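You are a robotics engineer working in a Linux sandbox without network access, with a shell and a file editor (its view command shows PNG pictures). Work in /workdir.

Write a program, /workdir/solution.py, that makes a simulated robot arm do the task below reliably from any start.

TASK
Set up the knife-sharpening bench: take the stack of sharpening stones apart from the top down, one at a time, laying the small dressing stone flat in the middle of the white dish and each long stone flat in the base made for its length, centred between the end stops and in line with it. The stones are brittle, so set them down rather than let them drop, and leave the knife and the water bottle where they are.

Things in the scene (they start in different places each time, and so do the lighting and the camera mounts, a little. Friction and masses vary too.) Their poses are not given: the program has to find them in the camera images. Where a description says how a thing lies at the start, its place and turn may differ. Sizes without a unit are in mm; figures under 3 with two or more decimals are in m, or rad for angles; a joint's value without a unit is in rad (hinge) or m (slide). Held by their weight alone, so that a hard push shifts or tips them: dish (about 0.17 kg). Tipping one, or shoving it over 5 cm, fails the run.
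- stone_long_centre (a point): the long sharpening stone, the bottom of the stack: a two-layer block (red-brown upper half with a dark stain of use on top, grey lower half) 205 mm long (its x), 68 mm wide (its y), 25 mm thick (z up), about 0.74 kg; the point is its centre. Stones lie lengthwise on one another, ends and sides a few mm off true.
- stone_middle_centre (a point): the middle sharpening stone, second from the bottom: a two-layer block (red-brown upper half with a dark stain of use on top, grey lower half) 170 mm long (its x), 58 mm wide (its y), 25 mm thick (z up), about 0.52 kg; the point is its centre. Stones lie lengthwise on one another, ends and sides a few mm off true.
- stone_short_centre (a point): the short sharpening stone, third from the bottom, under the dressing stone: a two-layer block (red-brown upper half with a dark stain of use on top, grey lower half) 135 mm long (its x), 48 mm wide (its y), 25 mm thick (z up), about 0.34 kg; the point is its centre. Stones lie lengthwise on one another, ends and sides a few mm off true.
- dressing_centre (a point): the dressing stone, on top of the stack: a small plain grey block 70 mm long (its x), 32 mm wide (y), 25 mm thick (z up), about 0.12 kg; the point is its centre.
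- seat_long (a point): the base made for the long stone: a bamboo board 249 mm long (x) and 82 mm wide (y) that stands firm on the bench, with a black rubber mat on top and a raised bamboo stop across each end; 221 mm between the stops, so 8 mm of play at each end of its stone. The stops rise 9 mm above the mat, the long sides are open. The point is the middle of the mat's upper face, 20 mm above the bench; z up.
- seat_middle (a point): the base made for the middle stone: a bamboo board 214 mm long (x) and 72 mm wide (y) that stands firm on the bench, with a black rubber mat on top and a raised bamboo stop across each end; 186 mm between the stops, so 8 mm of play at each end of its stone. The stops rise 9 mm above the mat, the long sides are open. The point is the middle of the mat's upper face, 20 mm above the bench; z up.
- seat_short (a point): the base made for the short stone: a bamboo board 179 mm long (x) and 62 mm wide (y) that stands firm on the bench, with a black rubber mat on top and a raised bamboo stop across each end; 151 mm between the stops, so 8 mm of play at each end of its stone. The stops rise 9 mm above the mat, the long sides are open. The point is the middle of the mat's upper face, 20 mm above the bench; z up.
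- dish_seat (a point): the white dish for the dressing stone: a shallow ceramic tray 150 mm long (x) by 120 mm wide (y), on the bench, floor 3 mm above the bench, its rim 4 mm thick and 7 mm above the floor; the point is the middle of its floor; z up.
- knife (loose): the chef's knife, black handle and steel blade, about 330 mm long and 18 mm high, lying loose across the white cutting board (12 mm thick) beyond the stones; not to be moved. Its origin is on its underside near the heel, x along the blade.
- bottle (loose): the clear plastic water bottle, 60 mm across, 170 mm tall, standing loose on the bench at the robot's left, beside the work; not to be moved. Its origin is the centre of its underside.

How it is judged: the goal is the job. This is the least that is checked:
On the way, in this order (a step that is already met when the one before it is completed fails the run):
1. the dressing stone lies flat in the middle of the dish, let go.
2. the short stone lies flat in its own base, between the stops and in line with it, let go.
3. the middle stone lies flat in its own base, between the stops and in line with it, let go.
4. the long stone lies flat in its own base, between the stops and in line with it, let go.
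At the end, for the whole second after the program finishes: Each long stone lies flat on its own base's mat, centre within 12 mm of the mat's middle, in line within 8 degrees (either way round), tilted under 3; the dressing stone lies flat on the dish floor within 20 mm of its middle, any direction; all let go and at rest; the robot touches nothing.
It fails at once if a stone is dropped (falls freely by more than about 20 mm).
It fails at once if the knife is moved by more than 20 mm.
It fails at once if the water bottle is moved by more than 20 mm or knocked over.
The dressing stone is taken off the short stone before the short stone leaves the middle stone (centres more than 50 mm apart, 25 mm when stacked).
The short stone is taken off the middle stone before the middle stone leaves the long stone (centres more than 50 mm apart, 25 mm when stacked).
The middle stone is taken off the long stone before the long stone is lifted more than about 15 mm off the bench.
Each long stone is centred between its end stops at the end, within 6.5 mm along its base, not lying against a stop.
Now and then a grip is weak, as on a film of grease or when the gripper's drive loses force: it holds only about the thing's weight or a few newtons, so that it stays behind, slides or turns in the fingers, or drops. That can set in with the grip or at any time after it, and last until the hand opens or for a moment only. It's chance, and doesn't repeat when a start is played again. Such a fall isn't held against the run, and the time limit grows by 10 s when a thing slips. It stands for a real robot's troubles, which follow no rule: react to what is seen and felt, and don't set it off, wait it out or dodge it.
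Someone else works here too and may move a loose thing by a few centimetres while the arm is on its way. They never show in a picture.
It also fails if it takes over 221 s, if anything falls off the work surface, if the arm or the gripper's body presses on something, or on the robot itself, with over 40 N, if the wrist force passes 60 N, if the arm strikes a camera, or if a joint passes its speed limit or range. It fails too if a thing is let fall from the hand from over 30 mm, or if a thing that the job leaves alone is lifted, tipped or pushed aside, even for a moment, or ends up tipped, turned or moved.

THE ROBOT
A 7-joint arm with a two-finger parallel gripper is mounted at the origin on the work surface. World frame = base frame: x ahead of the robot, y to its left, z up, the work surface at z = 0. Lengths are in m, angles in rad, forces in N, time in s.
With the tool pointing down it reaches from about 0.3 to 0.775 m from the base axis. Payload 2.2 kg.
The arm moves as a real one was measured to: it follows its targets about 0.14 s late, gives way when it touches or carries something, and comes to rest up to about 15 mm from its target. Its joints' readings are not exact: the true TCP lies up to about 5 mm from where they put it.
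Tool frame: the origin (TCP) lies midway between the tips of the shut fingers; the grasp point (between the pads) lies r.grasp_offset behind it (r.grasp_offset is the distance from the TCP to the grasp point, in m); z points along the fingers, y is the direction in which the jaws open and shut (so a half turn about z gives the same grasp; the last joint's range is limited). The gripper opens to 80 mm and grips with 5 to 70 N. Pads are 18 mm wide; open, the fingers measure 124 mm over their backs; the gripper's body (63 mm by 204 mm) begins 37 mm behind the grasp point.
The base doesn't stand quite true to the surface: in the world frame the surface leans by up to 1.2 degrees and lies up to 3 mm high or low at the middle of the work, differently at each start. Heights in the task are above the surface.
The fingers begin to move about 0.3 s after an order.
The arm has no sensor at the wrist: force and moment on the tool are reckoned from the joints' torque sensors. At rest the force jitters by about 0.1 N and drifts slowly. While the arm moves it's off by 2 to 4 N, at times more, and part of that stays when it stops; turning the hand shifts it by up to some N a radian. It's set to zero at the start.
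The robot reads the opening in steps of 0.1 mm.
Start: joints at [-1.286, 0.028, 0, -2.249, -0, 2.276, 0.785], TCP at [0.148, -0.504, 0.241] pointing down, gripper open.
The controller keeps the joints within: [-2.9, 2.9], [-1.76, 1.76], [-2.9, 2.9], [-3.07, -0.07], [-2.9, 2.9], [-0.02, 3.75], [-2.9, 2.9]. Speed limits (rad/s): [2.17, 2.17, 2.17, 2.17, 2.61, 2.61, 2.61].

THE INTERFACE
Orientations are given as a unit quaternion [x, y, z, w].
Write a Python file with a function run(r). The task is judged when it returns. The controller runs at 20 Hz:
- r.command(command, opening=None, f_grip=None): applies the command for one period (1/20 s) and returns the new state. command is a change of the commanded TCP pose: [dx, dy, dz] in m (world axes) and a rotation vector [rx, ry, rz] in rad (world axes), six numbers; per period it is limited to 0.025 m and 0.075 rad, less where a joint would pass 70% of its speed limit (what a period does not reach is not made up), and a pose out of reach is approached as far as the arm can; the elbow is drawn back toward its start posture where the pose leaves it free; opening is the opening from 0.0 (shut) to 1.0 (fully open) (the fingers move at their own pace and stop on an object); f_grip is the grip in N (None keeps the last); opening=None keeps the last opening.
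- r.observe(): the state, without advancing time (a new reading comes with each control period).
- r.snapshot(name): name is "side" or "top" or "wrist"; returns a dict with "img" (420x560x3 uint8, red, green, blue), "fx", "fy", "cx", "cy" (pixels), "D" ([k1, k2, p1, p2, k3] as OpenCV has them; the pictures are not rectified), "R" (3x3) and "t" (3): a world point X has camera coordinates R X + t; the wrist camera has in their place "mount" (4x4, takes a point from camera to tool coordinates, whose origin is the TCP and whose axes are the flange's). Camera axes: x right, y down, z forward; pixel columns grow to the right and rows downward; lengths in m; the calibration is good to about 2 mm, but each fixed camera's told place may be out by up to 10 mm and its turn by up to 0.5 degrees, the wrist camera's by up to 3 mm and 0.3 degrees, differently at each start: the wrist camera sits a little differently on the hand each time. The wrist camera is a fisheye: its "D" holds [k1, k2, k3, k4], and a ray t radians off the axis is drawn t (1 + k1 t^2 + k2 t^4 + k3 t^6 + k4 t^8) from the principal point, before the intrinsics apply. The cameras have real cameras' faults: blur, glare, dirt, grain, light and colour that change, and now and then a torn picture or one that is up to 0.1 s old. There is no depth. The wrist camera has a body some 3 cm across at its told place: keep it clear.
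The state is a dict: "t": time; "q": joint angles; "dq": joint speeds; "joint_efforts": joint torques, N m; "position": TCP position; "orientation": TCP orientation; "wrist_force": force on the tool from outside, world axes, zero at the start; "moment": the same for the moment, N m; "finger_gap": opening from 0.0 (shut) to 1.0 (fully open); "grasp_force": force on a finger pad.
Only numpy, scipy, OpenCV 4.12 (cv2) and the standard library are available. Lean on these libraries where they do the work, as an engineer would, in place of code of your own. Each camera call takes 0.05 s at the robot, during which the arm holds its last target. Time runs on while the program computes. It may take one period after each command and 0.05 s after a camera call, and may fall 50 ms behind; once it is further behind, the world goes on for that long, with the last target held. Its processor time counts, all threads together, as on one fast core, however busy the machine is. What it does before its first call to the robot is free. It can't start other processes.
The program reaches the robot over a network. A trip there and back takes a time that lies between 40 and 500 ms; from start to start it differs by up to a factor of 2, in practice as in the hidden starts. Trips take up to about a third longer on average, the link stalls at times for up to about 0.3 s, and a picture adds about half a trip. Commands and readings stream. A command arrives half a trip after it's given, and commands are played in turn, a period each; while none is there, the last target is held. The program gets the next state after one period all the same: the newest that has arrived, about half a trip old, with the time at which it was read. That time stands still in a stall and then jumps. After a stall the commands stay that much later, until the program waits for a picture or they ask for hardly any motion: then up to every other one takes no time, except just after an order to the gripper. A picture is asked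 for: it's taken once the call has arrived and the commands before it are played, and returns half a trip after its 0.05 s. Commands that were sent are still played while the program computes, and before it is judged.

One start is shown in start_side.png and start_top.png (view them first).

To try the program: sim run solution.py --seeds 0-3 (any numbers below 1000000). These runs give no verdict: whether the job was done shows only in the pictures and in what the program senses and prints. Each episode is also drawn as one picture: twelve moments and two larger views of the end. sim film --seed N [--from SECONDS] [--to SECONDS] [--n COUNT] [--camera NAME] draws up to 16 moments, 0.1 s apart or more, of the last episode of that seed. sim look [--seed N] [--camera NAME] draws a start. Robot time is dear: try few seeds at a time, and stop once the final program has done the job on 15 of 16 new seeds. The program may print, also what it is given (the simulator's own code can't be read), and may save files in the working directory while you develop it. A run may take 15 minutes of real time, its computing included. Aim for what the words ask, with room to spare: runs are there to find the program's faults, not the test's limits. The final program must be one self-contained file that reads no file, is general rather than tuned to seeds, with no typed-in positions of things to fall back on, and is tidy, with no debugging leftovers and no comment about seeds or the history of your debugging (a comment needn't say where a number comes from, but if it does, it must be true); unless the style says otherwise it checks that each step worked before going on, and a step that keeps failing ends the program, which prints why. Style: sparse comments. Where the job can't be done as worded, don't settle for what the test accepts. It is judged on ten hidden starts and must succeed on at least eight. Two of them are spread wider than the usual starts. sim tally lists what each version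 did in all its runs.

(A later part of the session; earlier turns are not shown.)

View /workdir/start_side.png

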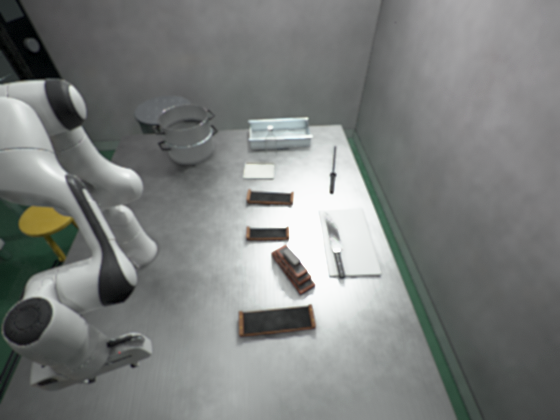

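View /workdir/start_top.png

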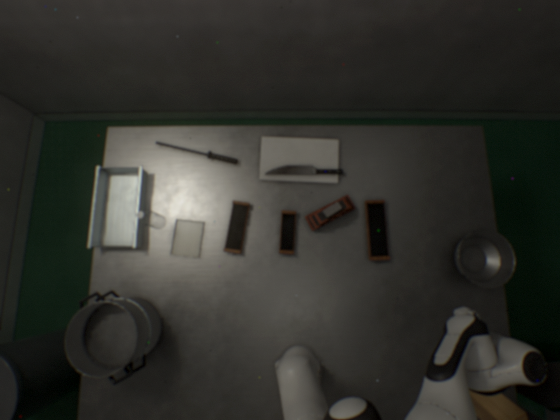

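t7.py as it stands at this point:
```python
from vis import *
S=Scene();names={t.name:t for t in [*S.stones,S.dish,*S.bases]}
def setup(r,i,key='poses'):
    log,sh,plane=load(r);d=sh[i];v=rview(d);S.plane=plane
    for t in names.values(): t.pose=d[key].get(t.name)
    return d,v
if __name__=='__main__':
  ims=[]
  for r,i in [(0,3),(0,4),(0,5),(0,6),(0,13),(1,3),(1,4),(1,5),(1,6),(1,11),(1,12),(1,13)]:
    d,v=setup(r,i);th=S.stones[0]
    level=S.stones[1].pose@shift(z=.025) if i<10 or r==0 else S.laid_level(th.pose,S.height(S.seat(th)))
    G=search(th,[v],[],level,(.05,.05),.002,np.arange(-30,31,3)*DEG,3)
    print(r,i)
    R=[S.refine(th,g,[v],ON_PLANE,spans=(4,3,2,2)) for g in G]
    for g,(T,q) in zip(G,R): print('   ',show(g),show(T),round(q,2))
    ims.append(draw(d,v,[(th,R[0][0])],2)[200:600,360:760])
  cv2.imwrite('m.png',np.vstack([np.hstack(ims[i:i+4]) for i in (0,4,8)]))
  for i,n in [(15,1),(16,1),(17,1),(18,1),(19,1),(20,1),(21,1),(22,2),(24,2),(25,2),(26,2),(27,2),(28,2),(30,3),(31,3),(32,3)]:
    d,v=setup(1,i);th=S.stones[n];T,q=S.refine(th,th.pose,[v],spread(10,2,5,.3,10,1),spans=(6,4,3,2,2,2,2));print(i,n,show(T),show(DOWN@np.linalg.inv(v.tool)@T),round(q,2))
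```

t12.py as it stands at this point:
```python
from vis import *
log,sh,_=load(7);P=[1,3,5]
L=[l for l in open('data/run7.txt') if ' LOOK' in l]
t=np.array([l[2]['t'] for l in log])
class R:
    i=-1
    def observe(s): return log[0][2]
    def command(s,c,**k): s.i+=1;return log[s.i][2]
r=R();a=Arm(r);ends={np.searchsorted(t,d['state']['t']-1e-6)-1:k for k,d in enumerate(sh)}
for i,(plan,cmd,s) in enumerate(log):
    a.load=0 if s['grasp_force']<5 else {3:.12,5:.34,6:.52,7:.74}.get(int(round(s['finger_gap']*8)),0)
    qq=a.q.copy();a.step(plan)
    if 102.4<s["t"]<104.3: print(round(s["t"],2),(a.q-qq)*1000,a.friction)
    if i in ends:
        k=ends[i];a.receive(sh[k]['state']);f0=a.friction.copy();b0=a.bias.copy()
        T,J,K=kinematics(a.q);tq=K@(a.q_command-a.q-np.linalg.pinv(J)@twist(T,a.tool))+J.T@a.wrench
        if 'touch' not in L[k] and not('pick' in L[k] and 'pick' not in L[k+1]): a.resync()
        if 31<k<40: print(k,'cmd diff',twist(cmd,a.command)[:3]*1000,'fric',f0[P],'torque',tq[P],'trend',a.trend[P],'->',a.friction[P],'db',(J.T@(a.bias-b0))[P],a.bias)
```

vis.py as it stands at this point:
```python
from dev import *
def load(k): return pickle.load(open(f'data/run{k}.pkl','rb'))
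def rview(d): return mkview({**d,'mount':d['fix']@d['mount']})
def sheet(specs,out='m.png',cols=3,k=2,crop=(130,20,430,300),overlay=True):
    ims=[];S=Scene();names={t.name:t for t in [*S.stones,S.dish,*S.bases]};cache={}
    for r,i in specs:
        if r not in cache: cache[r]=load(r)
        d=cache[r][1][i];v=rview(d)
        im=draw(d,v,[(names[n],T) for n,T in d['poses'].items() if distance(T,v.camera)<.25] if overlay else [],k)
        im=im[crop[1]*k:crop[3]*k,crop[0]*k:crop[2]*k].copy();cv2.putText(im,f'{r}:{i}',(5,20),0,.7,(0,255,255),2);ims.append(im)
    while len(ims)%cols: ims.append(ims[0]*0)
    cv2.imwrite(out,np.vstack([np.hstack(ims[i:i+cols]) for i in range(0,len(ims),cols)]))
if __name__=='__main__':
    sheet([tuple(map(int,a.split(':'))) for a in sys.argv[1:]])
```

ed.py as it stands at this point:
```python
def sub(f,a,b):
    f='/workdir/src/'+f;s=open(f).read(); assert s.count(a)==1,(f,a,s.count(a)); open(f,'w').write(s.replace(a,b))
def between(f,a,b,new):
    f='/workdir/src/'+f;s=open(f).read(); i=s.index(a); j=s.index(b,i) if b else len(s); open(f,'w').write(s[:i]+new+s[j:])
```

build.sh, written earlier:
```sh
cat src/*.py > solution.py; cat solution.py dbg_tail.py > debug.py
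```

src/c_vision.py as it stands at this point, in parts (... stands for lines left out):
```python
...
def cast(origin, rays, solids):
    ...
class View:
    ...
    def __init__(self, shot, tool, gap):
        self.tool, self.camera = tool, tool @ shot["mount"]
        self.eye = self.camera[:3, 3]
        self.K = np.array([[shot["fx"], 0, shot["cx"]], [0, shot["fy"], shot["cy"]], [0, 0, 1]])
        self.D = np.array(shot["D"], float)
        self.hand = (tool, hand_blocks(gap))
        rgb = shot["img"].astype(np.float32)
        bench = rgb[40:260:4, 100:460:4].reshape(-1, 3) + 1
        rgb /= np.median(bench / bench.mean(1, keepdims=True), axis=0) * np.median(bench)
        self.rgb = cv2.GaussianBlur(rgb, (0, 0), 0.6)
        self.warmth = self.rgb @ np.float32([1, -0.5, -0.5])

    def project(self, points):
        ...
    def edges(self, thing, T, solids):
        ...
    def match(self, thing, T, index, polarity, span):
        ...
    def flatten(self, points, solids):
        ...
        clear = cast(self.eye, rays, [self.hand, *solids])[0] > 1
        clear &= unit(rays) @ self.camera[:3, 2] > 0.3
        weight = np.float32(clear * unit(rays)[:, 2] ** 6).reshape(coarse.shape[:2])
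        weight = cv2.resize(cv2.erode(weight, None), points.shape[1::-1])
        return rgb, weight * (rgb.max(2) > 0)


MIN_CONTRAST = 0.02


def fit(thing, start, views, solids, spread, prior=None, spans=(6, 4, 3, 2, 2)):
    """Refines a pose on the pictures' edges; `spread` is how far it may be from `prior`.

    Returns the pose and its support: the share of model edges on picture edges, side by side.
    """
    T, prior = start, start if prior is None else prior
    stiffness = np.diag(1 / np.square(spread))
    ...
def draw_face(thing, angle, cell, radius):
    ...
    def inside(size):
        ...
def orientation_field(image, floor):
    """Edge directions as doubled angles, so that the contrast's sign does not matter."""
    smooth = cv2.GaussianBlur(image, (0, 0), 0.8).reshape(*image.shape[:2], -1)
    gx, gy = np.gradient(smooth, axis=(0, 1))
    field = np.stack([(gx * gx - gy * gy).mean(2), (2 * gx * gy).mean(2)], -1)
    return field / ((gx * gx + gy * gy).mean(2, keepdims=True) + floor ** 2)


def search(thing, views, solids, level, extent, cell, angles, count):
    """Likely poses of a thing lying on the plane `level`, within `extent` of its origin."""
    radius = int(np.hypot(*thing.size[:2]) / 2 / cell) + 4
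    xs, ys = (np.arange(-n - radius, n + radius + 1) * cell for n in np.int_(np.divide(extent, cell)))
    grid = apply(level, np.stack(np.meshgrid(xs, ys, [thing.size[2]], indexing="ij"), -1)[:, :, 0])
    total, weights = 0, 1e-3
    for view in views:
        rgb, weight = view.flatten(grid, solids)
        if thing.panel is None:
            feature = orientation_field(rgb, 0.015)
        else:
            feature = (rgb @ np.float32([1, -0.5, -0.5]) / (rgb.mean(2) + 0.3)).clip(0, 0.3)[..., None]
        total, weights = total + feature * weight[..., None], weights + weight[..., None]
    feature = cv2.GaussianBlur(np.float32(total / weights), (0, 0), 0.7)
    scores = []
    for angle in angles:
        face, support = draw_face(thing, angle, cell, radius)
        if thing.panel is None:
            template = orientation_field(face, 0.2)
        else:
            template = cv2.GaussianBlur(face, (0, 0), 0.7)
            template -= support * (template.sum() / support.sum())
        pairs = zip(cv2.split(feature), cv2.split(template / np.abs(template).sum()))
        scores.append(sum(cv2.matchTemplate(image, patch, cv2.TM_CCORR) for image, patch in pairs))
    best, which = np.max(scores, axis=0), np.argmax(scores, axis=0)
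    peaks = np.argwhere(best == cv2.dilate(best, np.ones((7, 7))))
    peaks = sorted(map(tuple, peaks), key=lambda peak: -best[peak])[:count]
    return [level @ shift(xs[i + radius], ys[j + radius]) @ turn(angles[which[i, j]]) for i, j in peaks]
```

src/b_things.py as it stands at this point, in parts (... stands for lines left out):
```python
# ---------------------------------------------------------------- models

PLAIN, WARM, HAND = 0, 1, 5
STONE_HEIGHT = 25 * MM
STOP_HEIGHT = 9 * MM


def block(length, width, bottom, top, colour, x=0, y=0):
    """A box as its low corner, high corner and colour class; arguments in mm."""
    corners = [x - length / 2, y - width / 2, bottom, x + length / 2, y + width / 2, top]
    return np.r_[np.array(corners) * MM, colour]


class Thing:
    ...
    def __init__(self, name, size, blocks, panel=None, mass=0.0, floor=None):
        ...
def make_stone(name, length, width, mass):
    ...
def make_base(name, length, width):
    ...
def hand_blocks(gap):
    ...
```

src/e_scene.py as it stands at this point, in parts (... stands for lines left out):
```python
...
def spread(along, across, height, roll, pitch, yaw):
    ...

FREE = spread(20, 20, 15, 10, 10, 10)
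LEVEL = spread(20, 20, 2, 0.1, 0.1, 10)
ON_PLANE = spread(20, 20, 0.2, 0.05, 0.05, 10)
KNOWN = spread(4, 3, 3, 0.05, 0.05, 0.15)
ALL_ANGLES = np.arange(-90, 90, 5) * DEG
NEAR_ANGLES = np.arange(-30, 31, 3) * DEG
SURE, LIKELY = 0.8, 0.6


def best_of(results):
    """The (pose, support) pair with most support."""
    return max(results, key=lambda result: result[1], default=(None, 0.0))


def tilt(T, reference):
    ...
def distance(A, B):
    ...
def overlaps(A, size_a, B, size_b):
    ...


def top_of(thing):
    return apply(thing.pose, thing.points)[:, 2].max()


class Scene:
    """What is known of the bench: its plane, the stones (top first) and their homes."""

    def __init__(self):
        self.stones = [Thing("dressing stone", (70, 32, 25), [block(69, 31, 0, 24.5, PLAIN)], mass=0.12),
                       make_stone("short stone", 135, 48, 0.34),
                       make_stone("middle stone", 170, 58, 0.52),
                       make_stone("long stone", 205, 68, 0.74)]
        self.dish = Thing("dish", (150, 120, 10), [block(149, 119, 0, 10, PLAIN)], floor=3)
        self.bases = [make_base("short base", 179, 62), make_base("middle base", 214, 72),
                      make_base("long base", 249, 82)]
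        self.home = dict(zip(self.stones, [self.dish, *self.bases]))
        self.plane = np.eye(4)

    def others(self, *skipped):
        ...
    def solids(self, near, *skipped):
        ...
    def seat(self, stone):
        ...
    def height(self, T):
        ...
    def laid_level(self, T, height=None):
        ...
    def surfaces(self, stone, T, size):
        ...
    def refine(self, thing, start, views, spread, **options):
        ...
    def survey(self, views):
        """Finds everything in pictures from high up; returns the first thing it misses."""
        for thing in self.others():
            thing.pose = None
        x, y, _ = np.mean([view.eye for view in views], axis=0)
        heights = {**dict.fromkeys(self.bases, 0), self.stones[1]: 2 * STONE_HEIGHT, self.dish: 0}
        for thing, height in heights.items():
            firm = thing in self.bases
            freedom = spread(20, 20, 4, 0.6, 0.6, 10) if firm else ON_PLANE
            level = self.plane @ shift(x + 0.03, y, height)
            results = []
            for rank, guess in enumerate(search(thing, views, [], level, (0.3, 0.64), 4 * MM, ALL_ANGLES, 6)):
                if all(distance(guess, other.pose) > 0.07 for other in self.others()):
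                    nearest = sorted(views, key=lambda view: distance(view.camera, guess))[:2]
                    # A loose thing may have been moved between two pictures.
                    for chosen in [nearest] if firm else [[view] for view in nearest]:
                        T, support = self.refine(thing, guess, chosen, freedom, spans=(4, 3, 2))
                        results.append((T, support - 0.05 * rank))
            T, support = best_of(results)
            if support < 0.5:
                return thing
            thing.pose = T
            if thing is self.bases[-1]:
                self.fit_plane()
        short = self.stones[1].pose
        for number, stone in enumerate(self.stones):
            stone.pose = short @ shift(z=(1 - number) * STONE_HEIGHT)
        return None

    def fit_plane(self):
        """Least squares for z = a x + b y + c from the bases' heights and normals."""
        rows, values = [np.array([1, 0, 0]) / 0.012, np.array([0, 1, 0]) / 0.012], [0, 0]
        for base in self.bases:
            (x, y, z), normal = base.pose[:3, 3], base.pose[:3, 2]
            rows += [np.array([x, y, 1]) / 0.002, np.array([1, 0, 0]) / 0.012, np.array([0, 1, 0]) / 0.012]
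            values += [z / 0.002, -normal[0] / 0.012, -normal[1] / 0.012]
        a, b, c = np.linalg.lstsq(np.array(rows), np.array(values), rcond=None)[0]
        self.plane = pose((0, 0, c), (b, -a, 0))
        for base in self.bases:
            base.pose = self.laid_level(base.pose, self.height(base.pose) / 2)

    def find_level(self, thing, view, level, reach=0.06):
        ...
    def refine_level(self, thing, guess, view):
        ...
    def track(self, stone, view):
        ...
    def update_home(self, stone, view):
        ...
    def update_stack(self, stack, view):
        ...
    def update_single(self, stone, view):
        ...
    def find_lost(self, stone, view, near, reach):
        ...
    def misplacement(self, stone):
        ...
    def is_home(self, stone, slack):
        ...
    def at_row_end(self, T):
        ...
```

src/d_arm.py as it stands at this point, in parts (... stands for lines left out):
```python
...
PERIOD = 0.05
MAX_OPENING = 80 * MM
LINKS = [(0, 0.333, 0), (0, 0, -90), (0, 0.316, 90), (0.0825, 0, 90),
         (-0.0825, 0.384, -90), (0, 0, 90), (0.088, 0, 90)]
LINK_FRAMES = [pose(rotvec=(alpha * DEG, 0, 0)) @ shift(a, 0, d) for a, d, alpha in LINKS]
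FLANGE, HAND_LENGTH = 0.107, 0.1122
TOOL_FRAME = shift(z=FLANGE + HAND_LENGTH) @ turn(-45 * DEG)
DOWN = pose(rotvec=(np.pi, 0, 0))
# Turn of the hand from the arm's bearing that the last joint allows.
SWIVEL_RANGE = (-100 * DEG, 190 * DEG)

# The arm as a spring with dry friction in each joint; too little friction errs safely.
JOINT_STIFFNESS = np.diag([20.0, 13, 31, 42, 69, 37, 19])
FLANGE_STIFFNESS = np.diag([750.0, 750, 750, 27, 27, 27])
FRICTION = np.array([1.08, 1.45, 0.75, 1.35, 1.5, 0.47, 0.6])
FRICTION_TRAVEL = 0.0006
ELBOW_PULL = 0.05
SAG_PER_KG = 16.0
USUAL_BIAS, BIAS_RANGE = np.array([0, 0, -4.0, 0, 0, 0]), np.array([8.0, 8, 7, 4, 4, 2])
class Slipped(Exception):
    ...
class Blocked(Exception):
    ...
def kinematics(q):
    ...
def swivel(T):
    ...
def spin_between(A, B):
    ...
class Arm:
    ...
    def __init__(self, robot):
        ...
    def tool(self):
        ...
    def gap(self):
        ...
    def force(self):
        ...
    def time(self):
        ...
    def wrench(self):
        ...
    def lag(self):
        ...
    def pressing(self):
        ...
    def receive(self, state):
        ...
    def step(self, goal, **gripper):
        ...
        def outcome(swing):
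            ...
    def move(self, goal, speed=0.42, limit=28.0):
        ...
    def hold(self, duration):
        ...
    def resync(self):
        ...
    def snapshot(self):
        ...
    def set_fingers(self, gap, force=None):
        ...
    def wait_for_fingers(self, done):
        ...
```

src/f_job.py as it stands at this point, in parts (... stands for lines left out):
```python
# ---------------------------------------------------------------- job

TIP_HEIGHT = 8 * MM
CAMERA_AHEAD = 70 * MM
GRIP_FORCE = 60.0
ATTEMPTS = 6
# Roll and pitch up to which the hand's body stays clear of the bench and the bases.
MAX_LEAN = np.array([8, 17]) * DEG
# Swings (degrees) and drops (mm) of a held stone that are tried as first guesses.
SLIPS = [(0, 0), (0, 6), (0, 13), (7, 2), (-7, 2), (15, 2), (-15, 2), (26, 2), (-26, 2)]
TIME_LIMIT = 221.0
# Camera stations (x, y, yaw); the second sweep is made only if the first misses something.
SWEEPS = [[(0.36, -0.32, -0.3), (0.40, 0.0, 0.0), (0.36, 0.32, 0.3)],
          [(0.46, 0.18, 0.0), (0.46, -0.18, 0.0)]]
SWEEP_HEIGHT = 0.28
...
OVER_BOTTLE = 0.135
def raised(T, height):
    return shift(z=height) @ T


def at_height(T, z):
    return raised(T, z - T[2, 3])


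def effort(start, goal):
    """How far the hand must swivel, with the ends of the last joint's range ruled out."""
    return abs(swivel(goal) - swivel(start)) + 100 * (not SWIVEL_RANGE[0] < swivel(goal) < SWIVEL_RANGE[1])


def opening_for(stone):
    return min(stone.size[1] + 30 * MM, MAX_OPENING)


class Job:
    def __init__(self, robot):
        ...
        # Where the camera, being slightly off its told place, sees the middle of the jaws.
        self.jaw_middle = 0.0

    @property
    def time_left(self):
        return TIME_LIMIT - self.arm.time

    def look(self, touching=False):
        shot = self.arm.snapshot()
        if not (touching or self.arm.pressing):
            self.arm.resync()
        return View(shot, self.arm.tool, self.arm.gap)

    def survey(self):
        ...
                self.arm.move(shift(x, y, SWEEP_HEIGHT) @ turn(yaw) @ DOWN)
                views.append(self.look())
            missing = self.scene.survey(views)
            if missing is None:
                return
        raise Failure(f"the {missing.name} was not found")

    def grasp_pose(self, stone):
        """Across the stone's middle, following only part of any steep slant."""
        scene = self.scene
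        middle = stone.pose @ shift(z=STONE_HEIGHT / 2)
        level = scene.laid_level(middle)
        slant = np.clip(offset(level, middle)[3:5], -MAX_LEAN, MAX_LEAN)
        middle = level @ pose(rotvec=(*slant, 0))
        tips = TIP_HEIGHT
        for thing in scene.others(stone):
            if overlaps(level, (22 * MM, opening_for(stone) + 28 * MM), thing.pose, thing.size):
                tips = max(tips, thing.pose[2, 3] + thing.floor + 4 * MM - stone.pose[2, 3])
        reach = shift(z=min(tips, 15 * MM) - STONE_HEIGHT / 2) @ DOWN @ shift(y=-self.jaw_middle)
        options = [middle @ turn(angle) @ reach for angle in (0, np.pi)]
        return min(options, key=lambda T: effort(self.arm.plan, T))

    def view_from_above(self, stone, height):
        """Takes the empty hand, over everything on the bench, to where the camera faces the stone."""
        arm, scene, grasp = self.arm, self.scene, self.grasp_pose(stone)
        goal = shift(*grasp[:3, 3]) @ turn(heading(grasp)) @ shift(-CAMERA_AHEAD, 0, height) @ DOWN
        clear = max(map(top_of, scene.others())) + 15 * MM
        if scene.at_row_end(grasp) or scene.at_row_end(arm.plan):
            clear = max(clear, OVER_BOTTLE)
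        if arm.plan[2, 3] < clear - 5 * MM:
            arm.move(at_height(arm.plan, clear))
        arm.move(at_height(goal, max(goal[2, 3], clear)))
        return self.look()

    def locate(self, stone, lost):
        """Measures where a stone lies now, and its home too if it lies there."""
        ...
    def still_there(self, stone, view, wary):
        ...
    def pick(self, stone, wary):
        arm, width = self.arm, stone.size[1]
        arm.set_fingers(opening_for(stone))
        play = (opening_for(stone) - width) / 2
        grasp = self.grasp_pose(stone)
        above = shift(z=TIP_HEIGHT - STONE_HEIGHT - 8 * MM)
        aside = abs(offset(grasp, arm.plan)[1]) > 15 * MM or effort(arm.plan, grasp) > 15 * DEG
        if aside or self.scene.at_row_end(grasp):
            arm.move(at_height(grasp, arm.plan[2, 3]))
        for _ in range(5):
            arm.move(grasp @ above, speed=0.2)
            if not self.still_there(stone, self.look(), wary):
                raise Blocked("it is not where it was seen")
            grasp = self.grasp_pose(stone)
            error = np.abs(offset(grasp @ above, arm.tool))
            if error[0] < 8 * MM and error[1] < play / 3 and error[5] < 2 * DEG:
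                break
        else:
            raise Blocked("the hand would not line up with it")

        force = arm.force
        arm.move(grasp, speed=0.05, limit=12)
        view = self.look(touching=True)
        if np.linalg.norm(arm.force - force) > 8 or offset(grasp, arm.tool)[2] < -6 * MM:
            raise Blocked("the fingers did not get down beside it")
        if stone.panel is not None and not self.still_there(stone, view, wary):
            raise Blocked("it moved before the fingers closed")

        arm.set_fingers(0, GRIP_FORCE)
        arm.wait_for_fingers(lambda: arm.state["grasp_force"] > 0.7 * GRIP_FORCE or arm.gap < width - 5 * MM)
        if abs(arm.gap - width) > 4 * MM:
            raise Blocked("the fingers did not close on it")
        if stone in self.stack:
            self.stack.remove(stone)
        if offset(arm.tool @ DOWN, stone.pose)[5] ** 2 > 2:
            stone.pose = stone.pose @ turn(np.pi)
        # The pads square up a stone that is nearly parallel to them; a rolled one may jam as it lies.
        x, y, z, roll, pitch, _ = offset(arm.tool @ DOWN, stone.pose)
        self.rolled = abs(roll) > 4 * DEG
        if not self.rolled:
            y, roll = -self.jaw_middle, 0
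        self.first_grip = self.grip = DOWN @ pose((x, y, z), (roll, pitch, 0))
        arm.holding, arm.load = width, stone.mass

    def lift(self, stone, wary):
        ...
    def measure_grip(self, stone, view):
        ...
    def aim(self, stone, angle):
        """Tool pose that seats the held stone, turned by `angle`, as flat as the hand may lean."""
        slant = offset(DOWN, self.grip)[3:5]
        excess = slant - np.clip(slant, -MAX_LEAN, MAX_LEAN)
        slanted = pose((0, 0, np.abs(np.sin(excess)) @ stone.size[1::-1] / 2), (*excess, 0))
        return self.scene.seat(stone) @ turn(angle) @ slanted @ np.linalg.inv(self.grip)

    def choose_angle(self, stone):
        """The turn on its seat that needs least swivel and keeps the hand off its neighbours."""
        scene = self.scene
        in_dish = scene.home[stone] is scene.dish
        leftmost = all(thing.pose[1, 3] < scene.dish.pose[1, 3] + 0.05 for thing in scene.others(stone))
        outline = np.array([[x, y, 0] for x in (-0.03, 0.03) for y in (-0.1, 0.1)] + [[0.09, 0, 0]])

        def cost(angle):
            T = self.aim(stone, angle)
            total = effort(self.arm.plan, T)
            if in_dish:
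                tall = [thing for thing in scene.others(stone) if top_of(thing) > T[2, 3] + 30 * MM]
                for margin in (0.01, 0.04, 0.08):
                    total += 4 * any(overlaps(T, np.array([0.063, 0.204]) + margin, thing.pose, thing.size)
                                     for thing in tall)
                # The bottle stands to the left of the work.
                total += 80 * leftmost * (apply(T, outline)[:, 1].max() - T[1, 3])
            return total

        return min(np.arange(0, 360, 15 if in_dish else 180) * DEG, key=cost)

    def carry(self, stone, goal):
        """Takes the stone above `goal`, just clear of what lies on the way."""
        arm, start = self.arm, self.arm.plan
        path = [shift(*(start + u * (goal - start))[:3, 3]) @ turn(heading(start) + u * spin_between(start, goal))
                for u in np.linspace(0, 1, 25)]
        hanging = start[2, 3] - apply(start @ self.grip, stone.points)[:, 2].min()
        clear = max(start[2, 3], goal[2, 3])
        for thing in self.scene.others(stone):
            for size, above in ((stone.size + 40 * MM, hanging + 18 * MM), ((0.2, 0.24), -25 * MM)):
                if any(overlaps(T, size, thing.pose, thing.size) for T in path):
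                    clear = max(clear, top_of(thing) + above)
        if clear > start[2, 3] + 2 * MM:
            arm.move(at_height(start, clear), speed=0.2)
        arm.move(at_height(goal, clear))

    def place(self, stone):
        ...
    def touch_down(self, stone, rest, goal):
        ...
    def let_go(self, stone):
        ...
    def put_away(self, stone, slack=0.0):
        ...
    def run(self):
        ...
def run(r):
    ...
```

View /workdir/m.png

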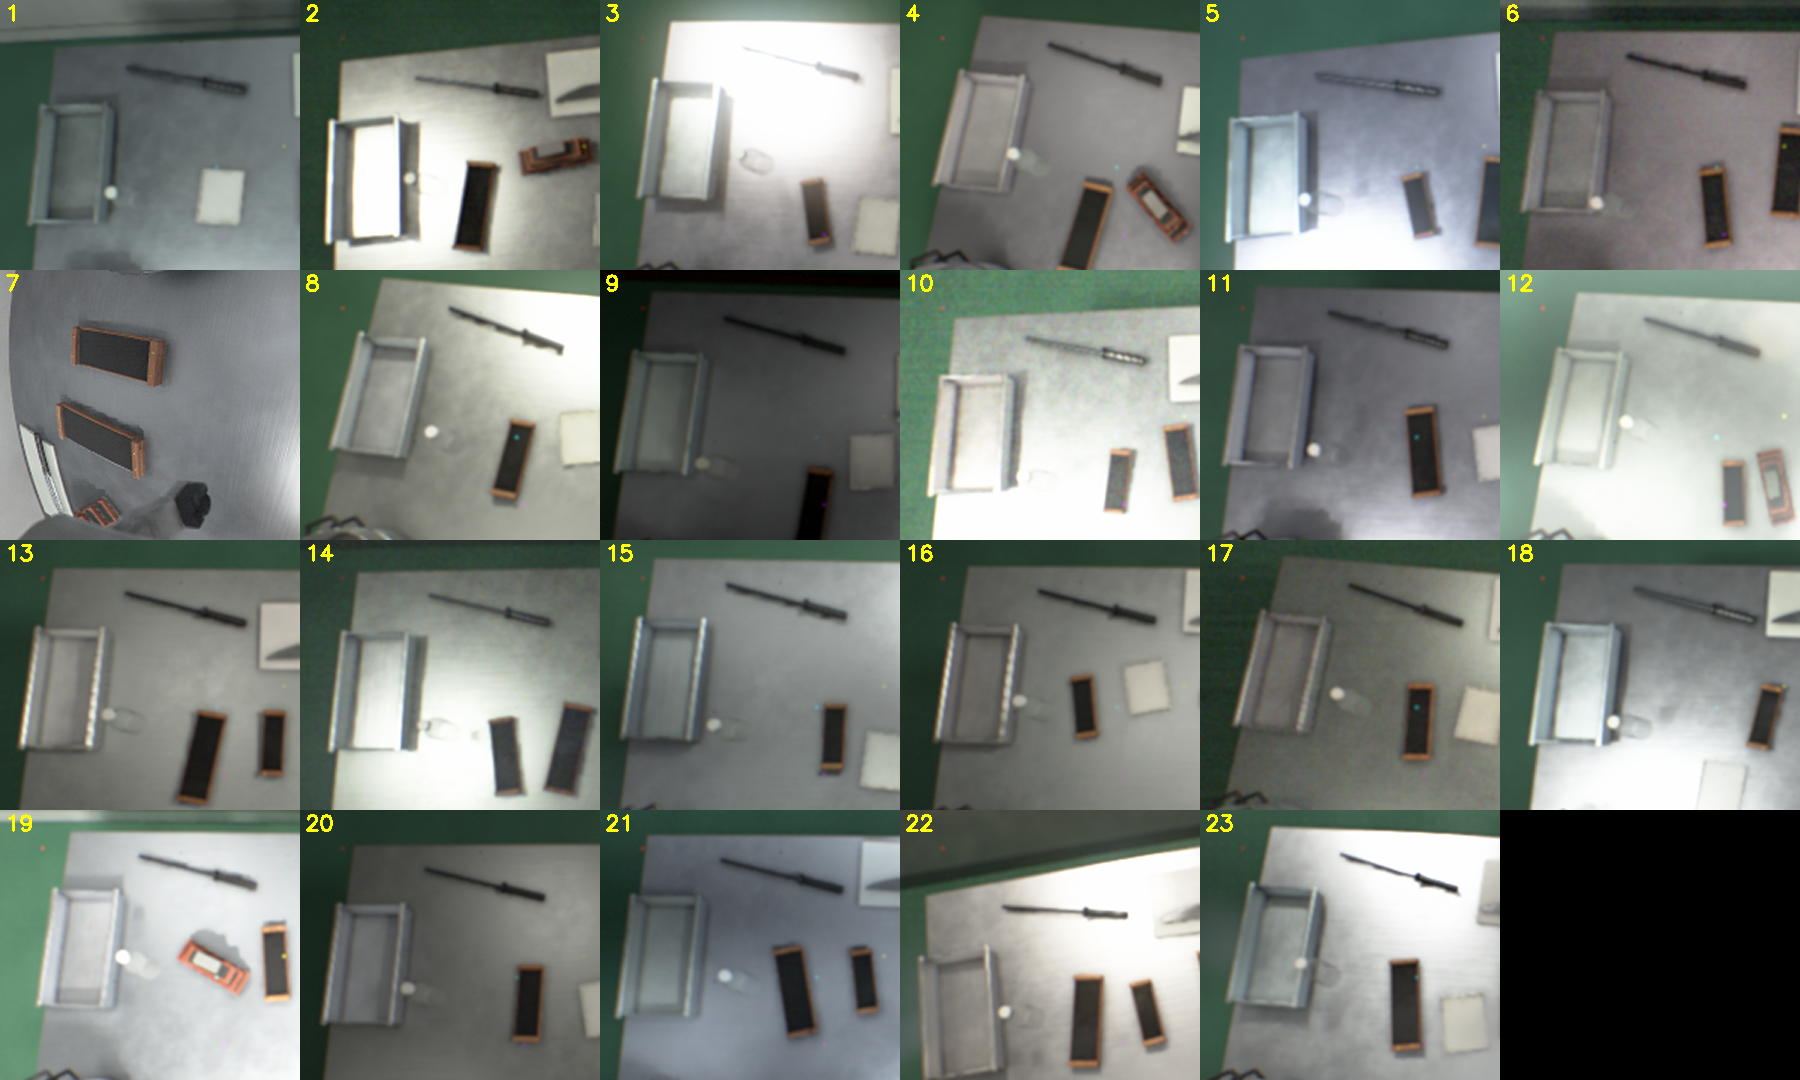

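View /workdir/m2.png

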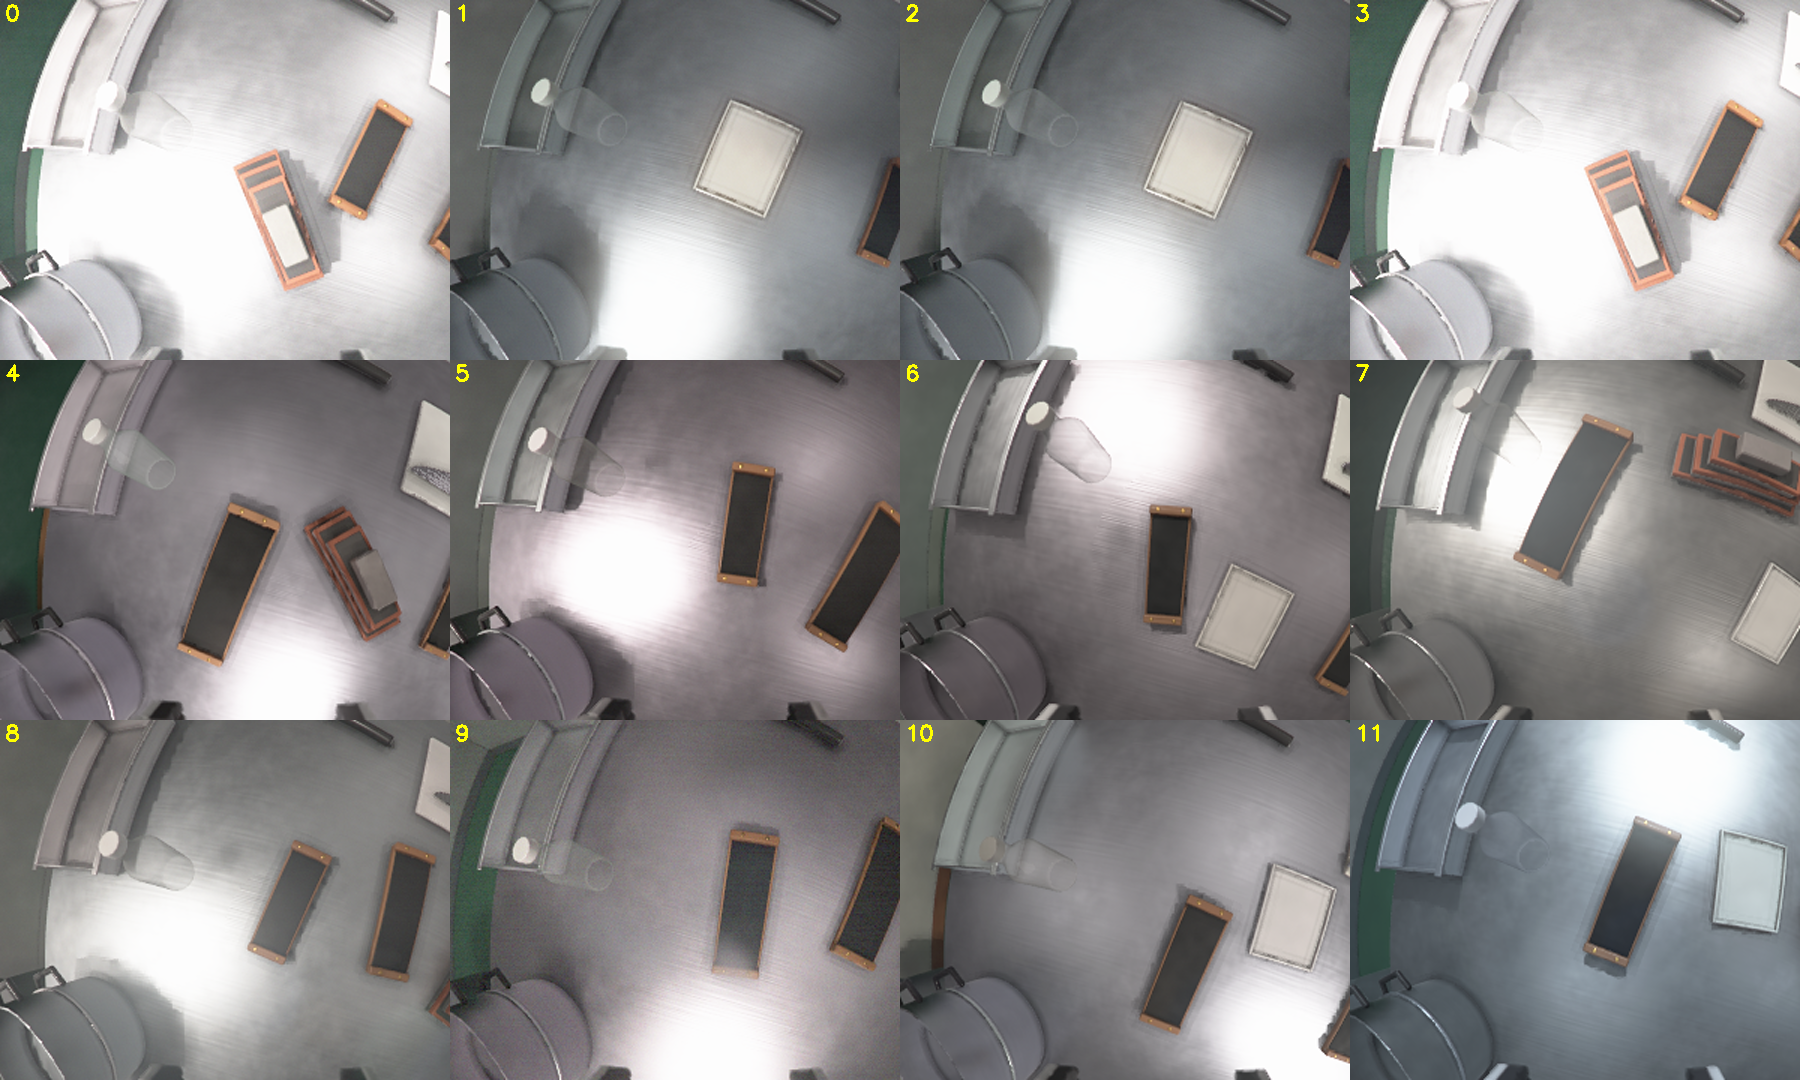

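```bash
cd /workdir && cat > t12.py <<'EOF'
from t7 import *
def find_rings(rings,view,level,extent,cell=2*MM):
    radius=int(max(r for _,r in rings)/cell)+4
    xs, ys = (np.arange(-n - radius, n + radius + 1) * cell for n in np.int_(np.divide(extent, cell)))
    axis=np.arange(-radius,radius+1)*cell
    out=[]
    for height,size in rings:
        grid = apply(level, np.stack(np.meshgrid(xs, ys, [height], indexing="ij"), -1)[:, :, 0])
        rgb,weight=view.flatten(grid,[])
        feature=orientation_field(rgb,FL)*(weight>0)[...,None]
        disc=np.float32(np.clip((size-np.hypot(axis[:,None],axis))/cell+.5,0,1))
        template=orientation_field(disc,0.2)
        out.append(sum(cv2.matchTemplate(a,b,cv2.TM_CCORR) for a,b in zip(cv2.split(np.float32(feature)),cv2.split(template/np.abs(template).sum()))))
    return np.array(out),xs[radius:-radius],ys[radius:-radius],rgb
FL=0.008
if __name__=='__main__':
  ims=[]
  for r in [0,1,4,5,6,7,8,9,10,11]:
    d,v=setup(r,2)
    level=S.plane@shift(.53,.56)
    t=time.process_time()
    out,xs,ys,rgb=find_rings([(0,.03),(0.155,.015),(0.17,.015)],v,level,(.2,.12))
    t=time.process_time()-t
    sc=out.sum(0);i,j=np.unravel_index(sc.argmax(),sc.shape);s2=sc.copy();s2[max(0,i-8):i+9,max(0,j-8):j+9]=0
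    T=level@shift(xs[i],ys[j]);print(r,T[:2,3]*1000,out[:,i,j],round(float(sc.max()),2),round(float(s2.max()),2),round(t,3))
    im=cv2.resize(d['img'][...,::-1],None,fx=3,fy=3,interpolation=cv2.INTER_CUBIC);a=np.arange(0,6.28,.4)
    for h,R in [(0,.03),(.12,.03),(.17,.015)]:
        for p in v.project(apply(T,np.c_[R*np.cos(a),R*np.sin(a),a*0+h])): cv2.circle(im,tuple(np.int32((p+.5)*3)),1,(0,0,255),-1)
    ims.append(im[90:450,360:720])
  cv2.imwrite('m.png',np.vstack([np.hstack(ims[i:i+5]) for i in (0,5)]))
EOF
python3 t12.py
```

View /workdir/m.png

```text
0 [500. 526.] [0.26 0.14 0.34] 0.73 0.49 0.062
1 [501.97 554.01] [0.39 0.2  0.63] 1.22 0.69 0.046
4 [530. 566.] [0.31 0.16 0.54] 1.01 0.62 0.049
5 [519.97 570.01] [0.44 0.08 0.68] 1.2 0.87 0.049
6 [551.98 513.98] [0.42 0.08 0.64] 1.14 0.61 0.041
7 [568. 554.] [0.21 0.08 0.48] 0.76 0.68 0.033
8 [471.98 522.  ] [0.39 0.21 0.47] 1.06 0.66 0.034
9 [461.95 568.01] [0.31 0.33 0.61] 1.25 0.6 0.049
10 [468. 562.] [0.05 0.39 0.15] 0.6 0.54 0.049
11 [502.01 519.98] [0.36 0.29 0.58] 1.23 0.5 0.038
```

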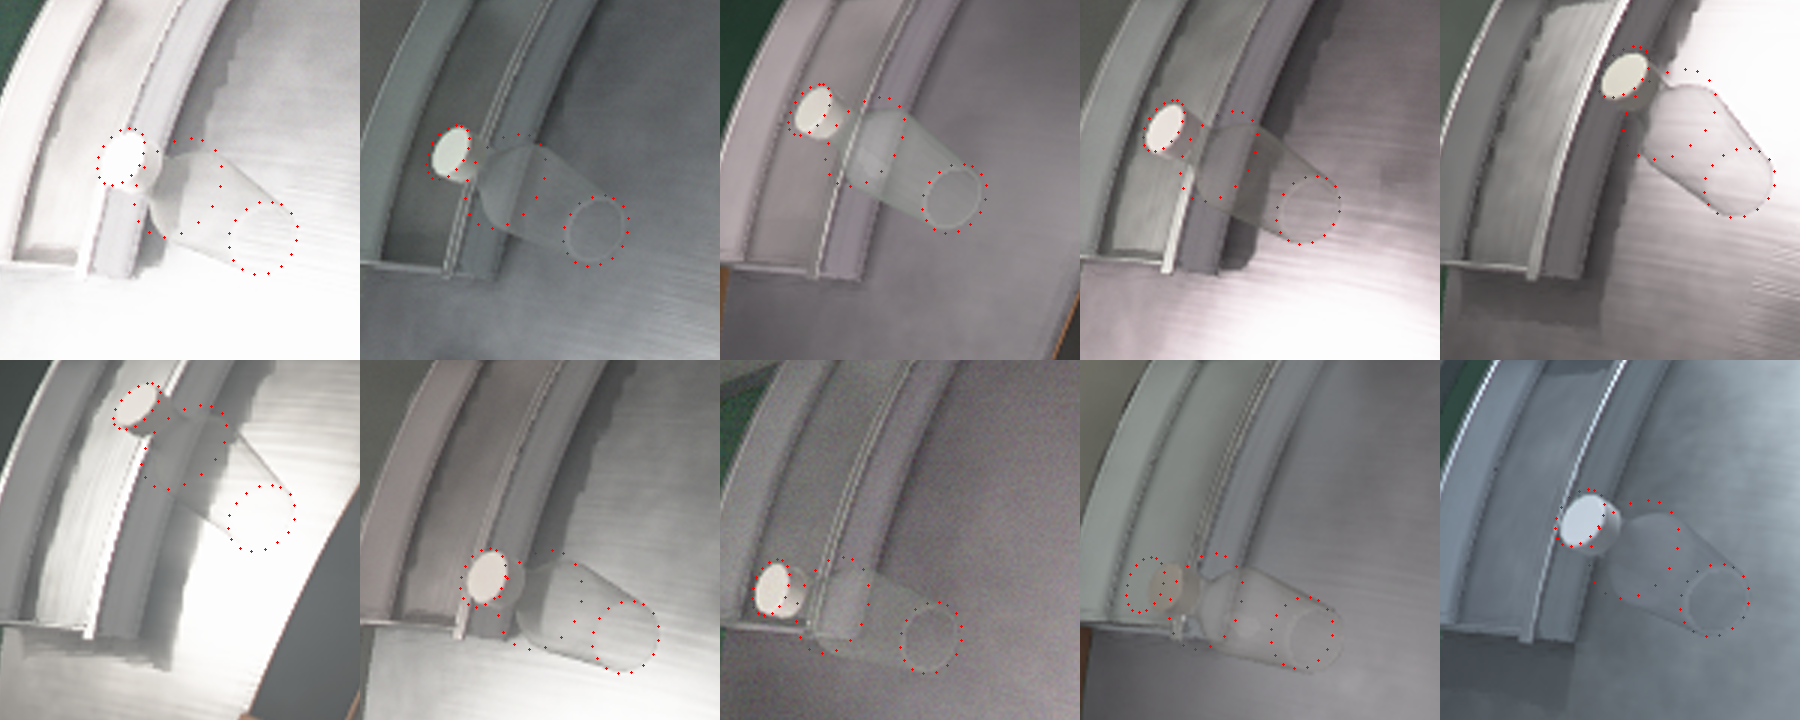

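```bash
cd /workdir && cat > t13.py <<'EOF'
import t12
from t12 import *
V=[]
for r in [0,1,4,5,6,7,8,9,10,11]:
    d,v=setup(r,2);ym=max(t.pose[1,3] for t in S.others());V.append((r,v,S.plane@shift(v.eye[0]+.08,ym+.2)))
def test(rings,fl,verbose=False):
    t12.FL=fl;m=[];P=[]
    for r,v,level in V:
        out,xs,ys,_=find_rings(rings,v,level,(.22,.13))
        sc=out.sum(0);i,j=np.unravel_index(sc.argmax(),sc.shape);s2=sc.copy();s2[max(0,i-12):i+13,max(0,j-12):j+13]=0
        m.append(sc.max()/s2.max());P.append((level@shift(xs[i],ys[j]))[:2,3]*1000)
    print(rings,fl,np.array(m),np.int_(P[-2]),np.int_(P[5]))
for fl in (.004,.008,.015):
  test([(0,.03),(0.155,.015),(0.17,.015)],fl)
  test([(0,.028),(0.17,.0135)],fl)
  test([(0,.028),(0.157,.0135),(0.17,.0135)],fl)
  test([(0,.028),(.05,.029),(.1,.029),(0.157,.0135),(0.17,.0135)],fl)
  test([(0,.028),(.035,.03),(.07,.03),(.1,.03),(0.155,.014),(0.17,.014)],fl)
EOF
python3 t13.py
```

```text
[(0, 0.03), (0.155, 0.015), (0.17, 0.015)] 0.004 [1.11 1.76 1.5  1.63 1.75 1.58 1.49 2.15 1.05 2.03] [419 447] [568 555]
[(0, 0.028), (0.17, 0.0135)] 0.004 [1.3  2.07 2.04 2.15 1.68 1.75 2.26 2.26 1.16 1.81] [467 545] [568 557]
[(0, 0.028), (0.157, 0.0135), (0.17, 0.0135)] 0.004 [1.11 1.72 1.53 1.63 1.78 1.72 1.78 2.21 1.02 2.04] [317 397] [568 555]
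[(0, 0.028), (0.05, 0.029), (0.1, 0.029), (0.157, 0.0135), (0.17, 0.0135)] 0.004 [1.27 2.01 1.81 1.04 1.9  1.26 1.41 1.93 1.03 2.03] [467 547] [570 557]
[(0, 0.028), (0.035, 0.03), (0.07, 0.03), (0.1, 0.03), (0.155, 0.014), (0.17, 0.014)] 0.004 [1.69 2.19 1.95 1.35 1.72 1.34 1.74 2.21 1.15 2.05] [467 547] [570 557]
[(0, 0.03), (0.155, 0.015), (0.17, 0.015)] 0.008 [1.03 1.84 1.61 1.68 1.9  1.52 1.57 2.33 1.05 2.24] [465 563] [568 555]
[(0, 0.028), (0.17, 0.0135)] 0.008 [1.13 2.07 2.16 2.08 1.67 1.7  2.14 2.59 1.15 1.7 ] [467 545] [568 557]
[(0, 0.028), (0.157, 0.0135), (0.17, 0.0135)] 0.008 [1.01 1.83 1.66 1.65 1.81 1.65 1.94 2.26 1.06 2.08] [461 567] [568 555]
[(0, 0.028), (0.05, 0.029), (0.1, 0.029), (0.157, 0.0135), (0.17, 0.0135)] 0.008 [1.26 2.08 1.95 1.11 2.06 1.18 1.52 1.98 1.26 2.24] [467 547] [570 557]
[(0, 0.028), (0.035, 0.03), (0.07, 0.03), (0.1, 0.03), (0.155, 0.014), (0.17, 0.014)] 0.008 [1.58 2.2  2.07 1.41 1.96 1.37 1.95 2.33 1.2  2.32] [467 547] [570 557]
[(0, 0.03), (0.155, 0.015), (0.17, 0.015)] 0.015 [1.22 2.   1.76 1.7  2.   1.47 1.73 2.42 1.07 2.44] [463 565] [568 555]
[(0, 0.028), (0.17, 0.0135)] 0.015 [1.06 1.94 2.19 1.96 1.65 1.65 2.02 2.7  1.09 1.55] [467 545] [568 555]
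[(0, 0.028), (0.157, 0.0135), (0.17, 0.0135)] 0.015 [1.18 1.94 1.88 1.67 1.81 1.61 2.04 2.29 1.13 1.89] [461 569] [568 555]
[(0, 0.028), (0.05, 0.029), (0.1, 0.029), (0.157, 0.0135), (0.17, 0.0135)] 0.015 [1.23 2.26 2.2  1.19 2.38 1.12 1.65 2.13 1.25 2.27] [467 547] [570 557]
[(0, 0.028), (0.035, 0.03), (0.07, 0.03), (0.1, 0.03), (0.155, 0.014), (0.17, 0.014)] 0.015 [1.45 2.19 2.14 1.52 2.22 1.32 2.13 2.5  1.18 2.14] [467 547] [570 557]
```

```bash
cd /workdir && python3 -c "
from vis import *
print(load(7)[1][0]['mount'].round(3))" && cat > e2.py <<'EOF'
from ed import *
f='c_vision.py'
between(f,'def search(thing',None,'''def grid(level, height, extent, cell, border):
    """World points of a raster above the plane `level`, with `border` more cells on each side."""
    xs, ys = (np.arange(-n - border, n + border + 1) * cell for n in np.int_(np.divide(extent, cell)))
    return apply(level, np.stack(np.meshgrid(xs, ys, [height], indexing="ij"), -1)[:, :, 0])


def correlate(feature, template):
    pairs = zip(cv2.split(np.float32(feature)), cv2.split(template / np.abs(template).sum()))
    return sum(cv2.matchTemplate(image, patch, cv2.TM_CCORR) for image, patch in pairs)


def search(thing, views, solids, level, extent, cell, angles, count):
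    """Likely poses of a thing lying on the plane `level`, within `extent` of its origin."""
    radius = int(np.hypot(*thing.size[:2]) / 2 / cell) + 4
    points = grid(level, thing.size[2], extent, cell, radius)
    total, weights = 0, 1e-3
    for view in views:
        rgb, weight = view.flatten(points, solids)
        if thing.panel is None:
            feature = orientation_field(rgb, 0.015)
        else:
            feature = (rgb @ WARMTH / (rgb.mean(2) + 0.3)).clip(0, 0.3)[..., None]
        total, weights = total + feature * weight[..., None], weights + weight[..., None]
    feature = cv2.GaussianBlur(np.float32(total / weights), (0, 0), 0.7)
    scores = []
    for angle in angles:
        face, support = draw_face(thing, angle, cell, radius)
        if thing.panel is None:
            template = orientation_field(face, 0.2)
        else:
            template = cv2.GaussianBlur(face, (0, 0), 0.7)
            template -= support * (template.sum() / support.sum())
        scores.append(correlate(feature, template))
    best, which = np.max(scores, axis=0), np.argmax(scores, axis=0)
    peaks = np.argwhere(best == cv2.dilate(best, np.ones((7, 7))))
    peaks = sorted(map(tuple, peaks), key=lambda peak: -best[peak])[:count]
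    places = grid(np.eye(4), 0, extent, cell, 0)
    return [level @ shift(*places[peak]) @ turn(angles[which[peak]]) for peak in peaks]


def search_round(rings, view, level, extent, cell):
    """Likeliest place of an upright round thing, given as the heights and radii of its sections."""
    border = int(rings[:, 1].max() / cell) + 4
    reach = np.hypot(*np.ogrid[-border:border + 1, -border:border + 1]) * cell
    score = 0
    for height, radius in rings:
        rgb, weight = view.flatten(grid(level, height, extent, cell, border), [])
        disc = np.float32(np.clip((radius - reach) / cell + 0.5, 0, 1))
        score += correlate(orientation_field(rgb, 0.008) * (weight[..., None] > 0), orientation_field(disc, 0.2))
    return shift(*grid(level, 0, extent, cell, 0).reshape(-1, 3)[score.argmax()])


''')
sub(f,'self.rgb @ np.float32([1, -0.5, -0.5])','self.rgb @ WARMTH')
sub(f,'''MIN_CONTRAST = 0.02


''','')
sub(f,'''vision

def cast''','''vision

WARMTH = np.float32([1, -0.5, -0.5])
MIN_CONTRAST = 0.02


def cast''')
sub('b_things.py','''STOP_HEIGHT = 9 * MM
''','''STOP_HEIGHT = 9 * MM
BOTTLE_RINGS = np.array([(0, 28), (35, 30), (70, 30), (100, 30), (155, 14), (170, 14)]) * MM
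''')
f='e_scene.py'
sub(f,'''        self.home = dict(''','''        self.bottle = Thing("bottle", (60, 60, 170), [block(60, 60, 0, 170, PLAIN)])
        self.home = dict(''')
sub(f,'''            stone.pose = short @ shift(z=(1 - number) * STONE_HEIGHT)
        return None
''','''            stone.pose = short @ shift(z=(1 - number) * STONE_HEIGHT)
        self.find_bottle(max(views, key=lambda view: view.eye[1]))
        return None

    def find_bottle(self, view):
        """It stands to the left of the work."""
        level = self.plane @ shift(view.eye[0] + 0.08, max(thing.pose[1, 3] for thing in self.others()) + 0.2)
        self.bottle.pose = search_round(BOTTLE_RINGS, view, level, (0.22, 0.13), 2 * MM)

    def crowding(self, tool):
        """How far the gripper's body or the camera reaches into the margin round the bottle."""
        x, y, _ = (self.bottle.pose[:3, 3] - tool[:3, 3]) @ turn(heading(tool))[:3, :3]
        body = np.linalg.norm(np.maximum(np.abs([x, y]) - HAND_SIZE / 2, 0))
        camera = np.hypot(x - CAMERA_AHEAD, y) - 20 * MM
        return max(0.0, self.bottle.size[0] / 2 + BOTTLE_MARGIN - min(body, camera))
''')
sub(f,'''SURE, LIKELY = 0.8, 0.6
''','''SURE, LIKELY = 0.8, 0.6
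BOTTLE_MARGIN = 18 * MM
''')
sub(f,'''the stones (top first) and their homes."""''','''the stones (top first), their homes and the bottle."""''')
sub('d_arm.py','''DOWN = pose(''','''HAND_SIZE = np.array([63, 204]) * MM
CAMERA_AHEAD = 70 * MM
DOWN = pose(''')
f='f_job.py'
sub(f,'CAMERA_AHEAD = 70 * MM\n','')
sub(f,'GRIP_FORCE = 60.0\n','GRIP_FORCE = 60.0\nMAX_OFF_CENTRE = 56 * MM\n')
between(f,'    def grasp_pose','    def view_from_above','''    def grasp_pose(self, stone):
        """Across the stone, following only part of any steep slant."""
        scene = self.scene
        middle = stone.pose @ shift(z=STONE_HEIGHT / 2)
        level = scene.laid_level(middle)
        middle = level @ pose(rotvec=(*np.clip(offset(level, middle)[3:5], -MAX_LEAN, MAX_LEAN), 0))

        def grasps(T, ahead):
            return [T @ turn(angle) @ shift(x=ahead) @ DOWN for angle in (0, np.pi)]

        def crowding(ahead):
            return sum(min(map(scene.crowding, grasps(T, ahead))) for T in (middle, scene.seat(stone)))

        # The grasp leaves the stone's middle only to keep the hand off the bottle.
        choices = np.arange(0, min(stone.size[0] / 2 - 20 * MM, MAX_OFF_CENTRE), 5 * MM)
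        ahead = min(choices, key=lambda ahead: crowding(ahead) + 0.05 * ahead)
        grasp = min(grasps(middle, ahead), key=self.awkwardness)
        tips = TIP_HEIGHT
        for thing in scene.others(stone):
            if overlaps(grasp, (22 * MM, opening_for(stone) + 28 * MM), thing.pose, thing.size):
                tips = max(tips, thing.pose[2, 3] + thing.floor + 4 * MM - stone.pose[2, 3])
        return grasp @ shift(0, -self.jaw_middle, STONE_HEIGHT / 2 - min(tips, 15 * MM))

''')
between(f,'def effort(','def opening_for','')
sub(f,'''    def look(self, touching''','''    def awkwardness(self, goal):
        """The swivel it takes to get there, weighed with nearness to the bottle and the last joint's range."""
        out_of_range = not SWIVEL_RANGE[0] < swivel(goal) < SWIVEL_RANGE[1]
        return abs(swivel(goal) - swivel(self.arm.plan)) + 500 * self.scene.crowding(goal) + 100 * out_of_range

    def look(self, touching''')
sub(f,'effort(arm.plan, grasp) > 15 * DEG','abs(spin_between(arm.plan, grasp)) > 15 * DEG')
sub(f,'''        goal = shift(*grasp[:3, 3]) @ turn(heading(grasp)) @ shift(-CAMERA_AHEAD, 0, height) @ DOWN
''','''        goal = shift(*stone.pose[:2, 3], grasp[2, 3] + height) @ turn(heading(grasp)) @ shift(-CAMERA_AHEAD) @ DOWN
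''')
between(f,'    def choose_angle','    def carry','''    def choose_angle(self, stone):
        """The least awkward turn on its seat; in the dish, one that keeps the hand off the stack too."""
        scene = self.scene
        in_dish = scene.home[stone] is scene.dish

        def cost(angle):
            T = self.aim(stone, angle)
            tall = [thing for thing in scene.others(stone) if in_dish and top_of(thing) > T[2, 3] + 30 * MM]
            near_misses = sum(overlaps(T, HAND_SIZE + margin, thing.pose, thing.size)
                              for thing in tall for margin in (0.01, 0.04, 0.08)) 
            return self.awkwardness(T) + 4 * near_misses

        return min(np.arange(0, 360, 15 if in_dish else 180) * DEG, key=cost)

''')
between(f,'        path = [shift(','        if clear > start','''        spin, travel = spin_between(start, goal), goal[:3, 3] - start[:3, 3]
        hand_path = [shift(*(start[:3, 3] + u * travel)) @ turn(heading(start) + u * spin) @ DOWN
                     for u in np.linspace(0, 1, 25)]
        stone_path = [T @ self.grip for T in hand_path]
        hanging = start[2, 3] - apply(start @ self.grip, stone.points)[:, 2].min()
        sweeps = [(stone_path, stone.size + 40 * MM, hanging + 18 * MM), (hand_path, (0.2, 0.24), -25 * MM)]
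        clear = max(start[2, 3], goal[2, 3])
        for thing, (path, size, above) in product([*self.scene.others(stone), self.scene.bottle], sweeps):
            if any(overlaps(T, size, thing.pose, thing.size) for T in path):
                clear = max(clear, top_of(thing) + above)
''')
EOF
python3 e2.py && grep -n "effort" src/*.py; sh build.sh; python3 -c "
from t7 import *
for r in [0,1,4,5,6,7,8,9,10,11]:
    log,sh,pl=load(r);S2=Scene();t=time.process_time();m=S2.survey([rview(d) for d in sh[:3]])
    print(r,m,S2.bottle.pose[:3,3]*1000,[round(S2.crowding(x.pose@DOWN)*1000) for x in S2.others()],round(time.process_time()-t,2),max(distance(x.pose,sh[2]['poses'][x.name]) for x in S2.others())*1000)
"
```

```text
[[ 0.   -0.94 -0.34  0.07]
 [ 1.    0.    0.    0.01]
 [ 0.   -0.34  0.94 -0.09]
 [ 0.    0.    0.    1.  ]]
0 None [498.89 524.52   7.9 ] [0, 0, 0, 0, 0, 0, 0, 0] 0.96 1.816776595560019
1 None [501.85 553.23   6.43] [0, 0, 0, 0, 0, 0, 0, 0] 0.93 1.422200423872706
4 None [528.67 563.92   3.29] [0, 0, 0, 0, 0, 0, 0, 0] 1.38 0.007168862099169627
5 None [518.65 568.82   0.9 ] [0, 0, 0, 0, 0, 0, 0, 0] 1.23 0.014444969728049992
6 None [550.61 513.07  -0.71] [0, 0, 0, 0, 0, 0, 0, 0] 1.22 19.36358207860563
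7 None [570.64 557.67   0.69] [0, 0, 0, 0, 0, 0, 0, 31] 1.14 6.321556638264434
8 None [471.58 521.26  -0.22] [0, 0, 0, 0, 0, 0, 0, 0] 0.93 0.21051942015909525
9 None [461.27 567.38   7.69] [0, 0, 0, 0, 0, 0, 0, 0] 0.94 0.013591017782146268
10 None [467.41 547.35   2.06] [0, 0, 0, 0, 0, 0, 0, 0] 0.93 0.030098569994023255
11 None [501.55 518.69   5.08] [0, 0, 0, 0, 0, 0, 0, 0] 1.01 0.6480660006025847
```

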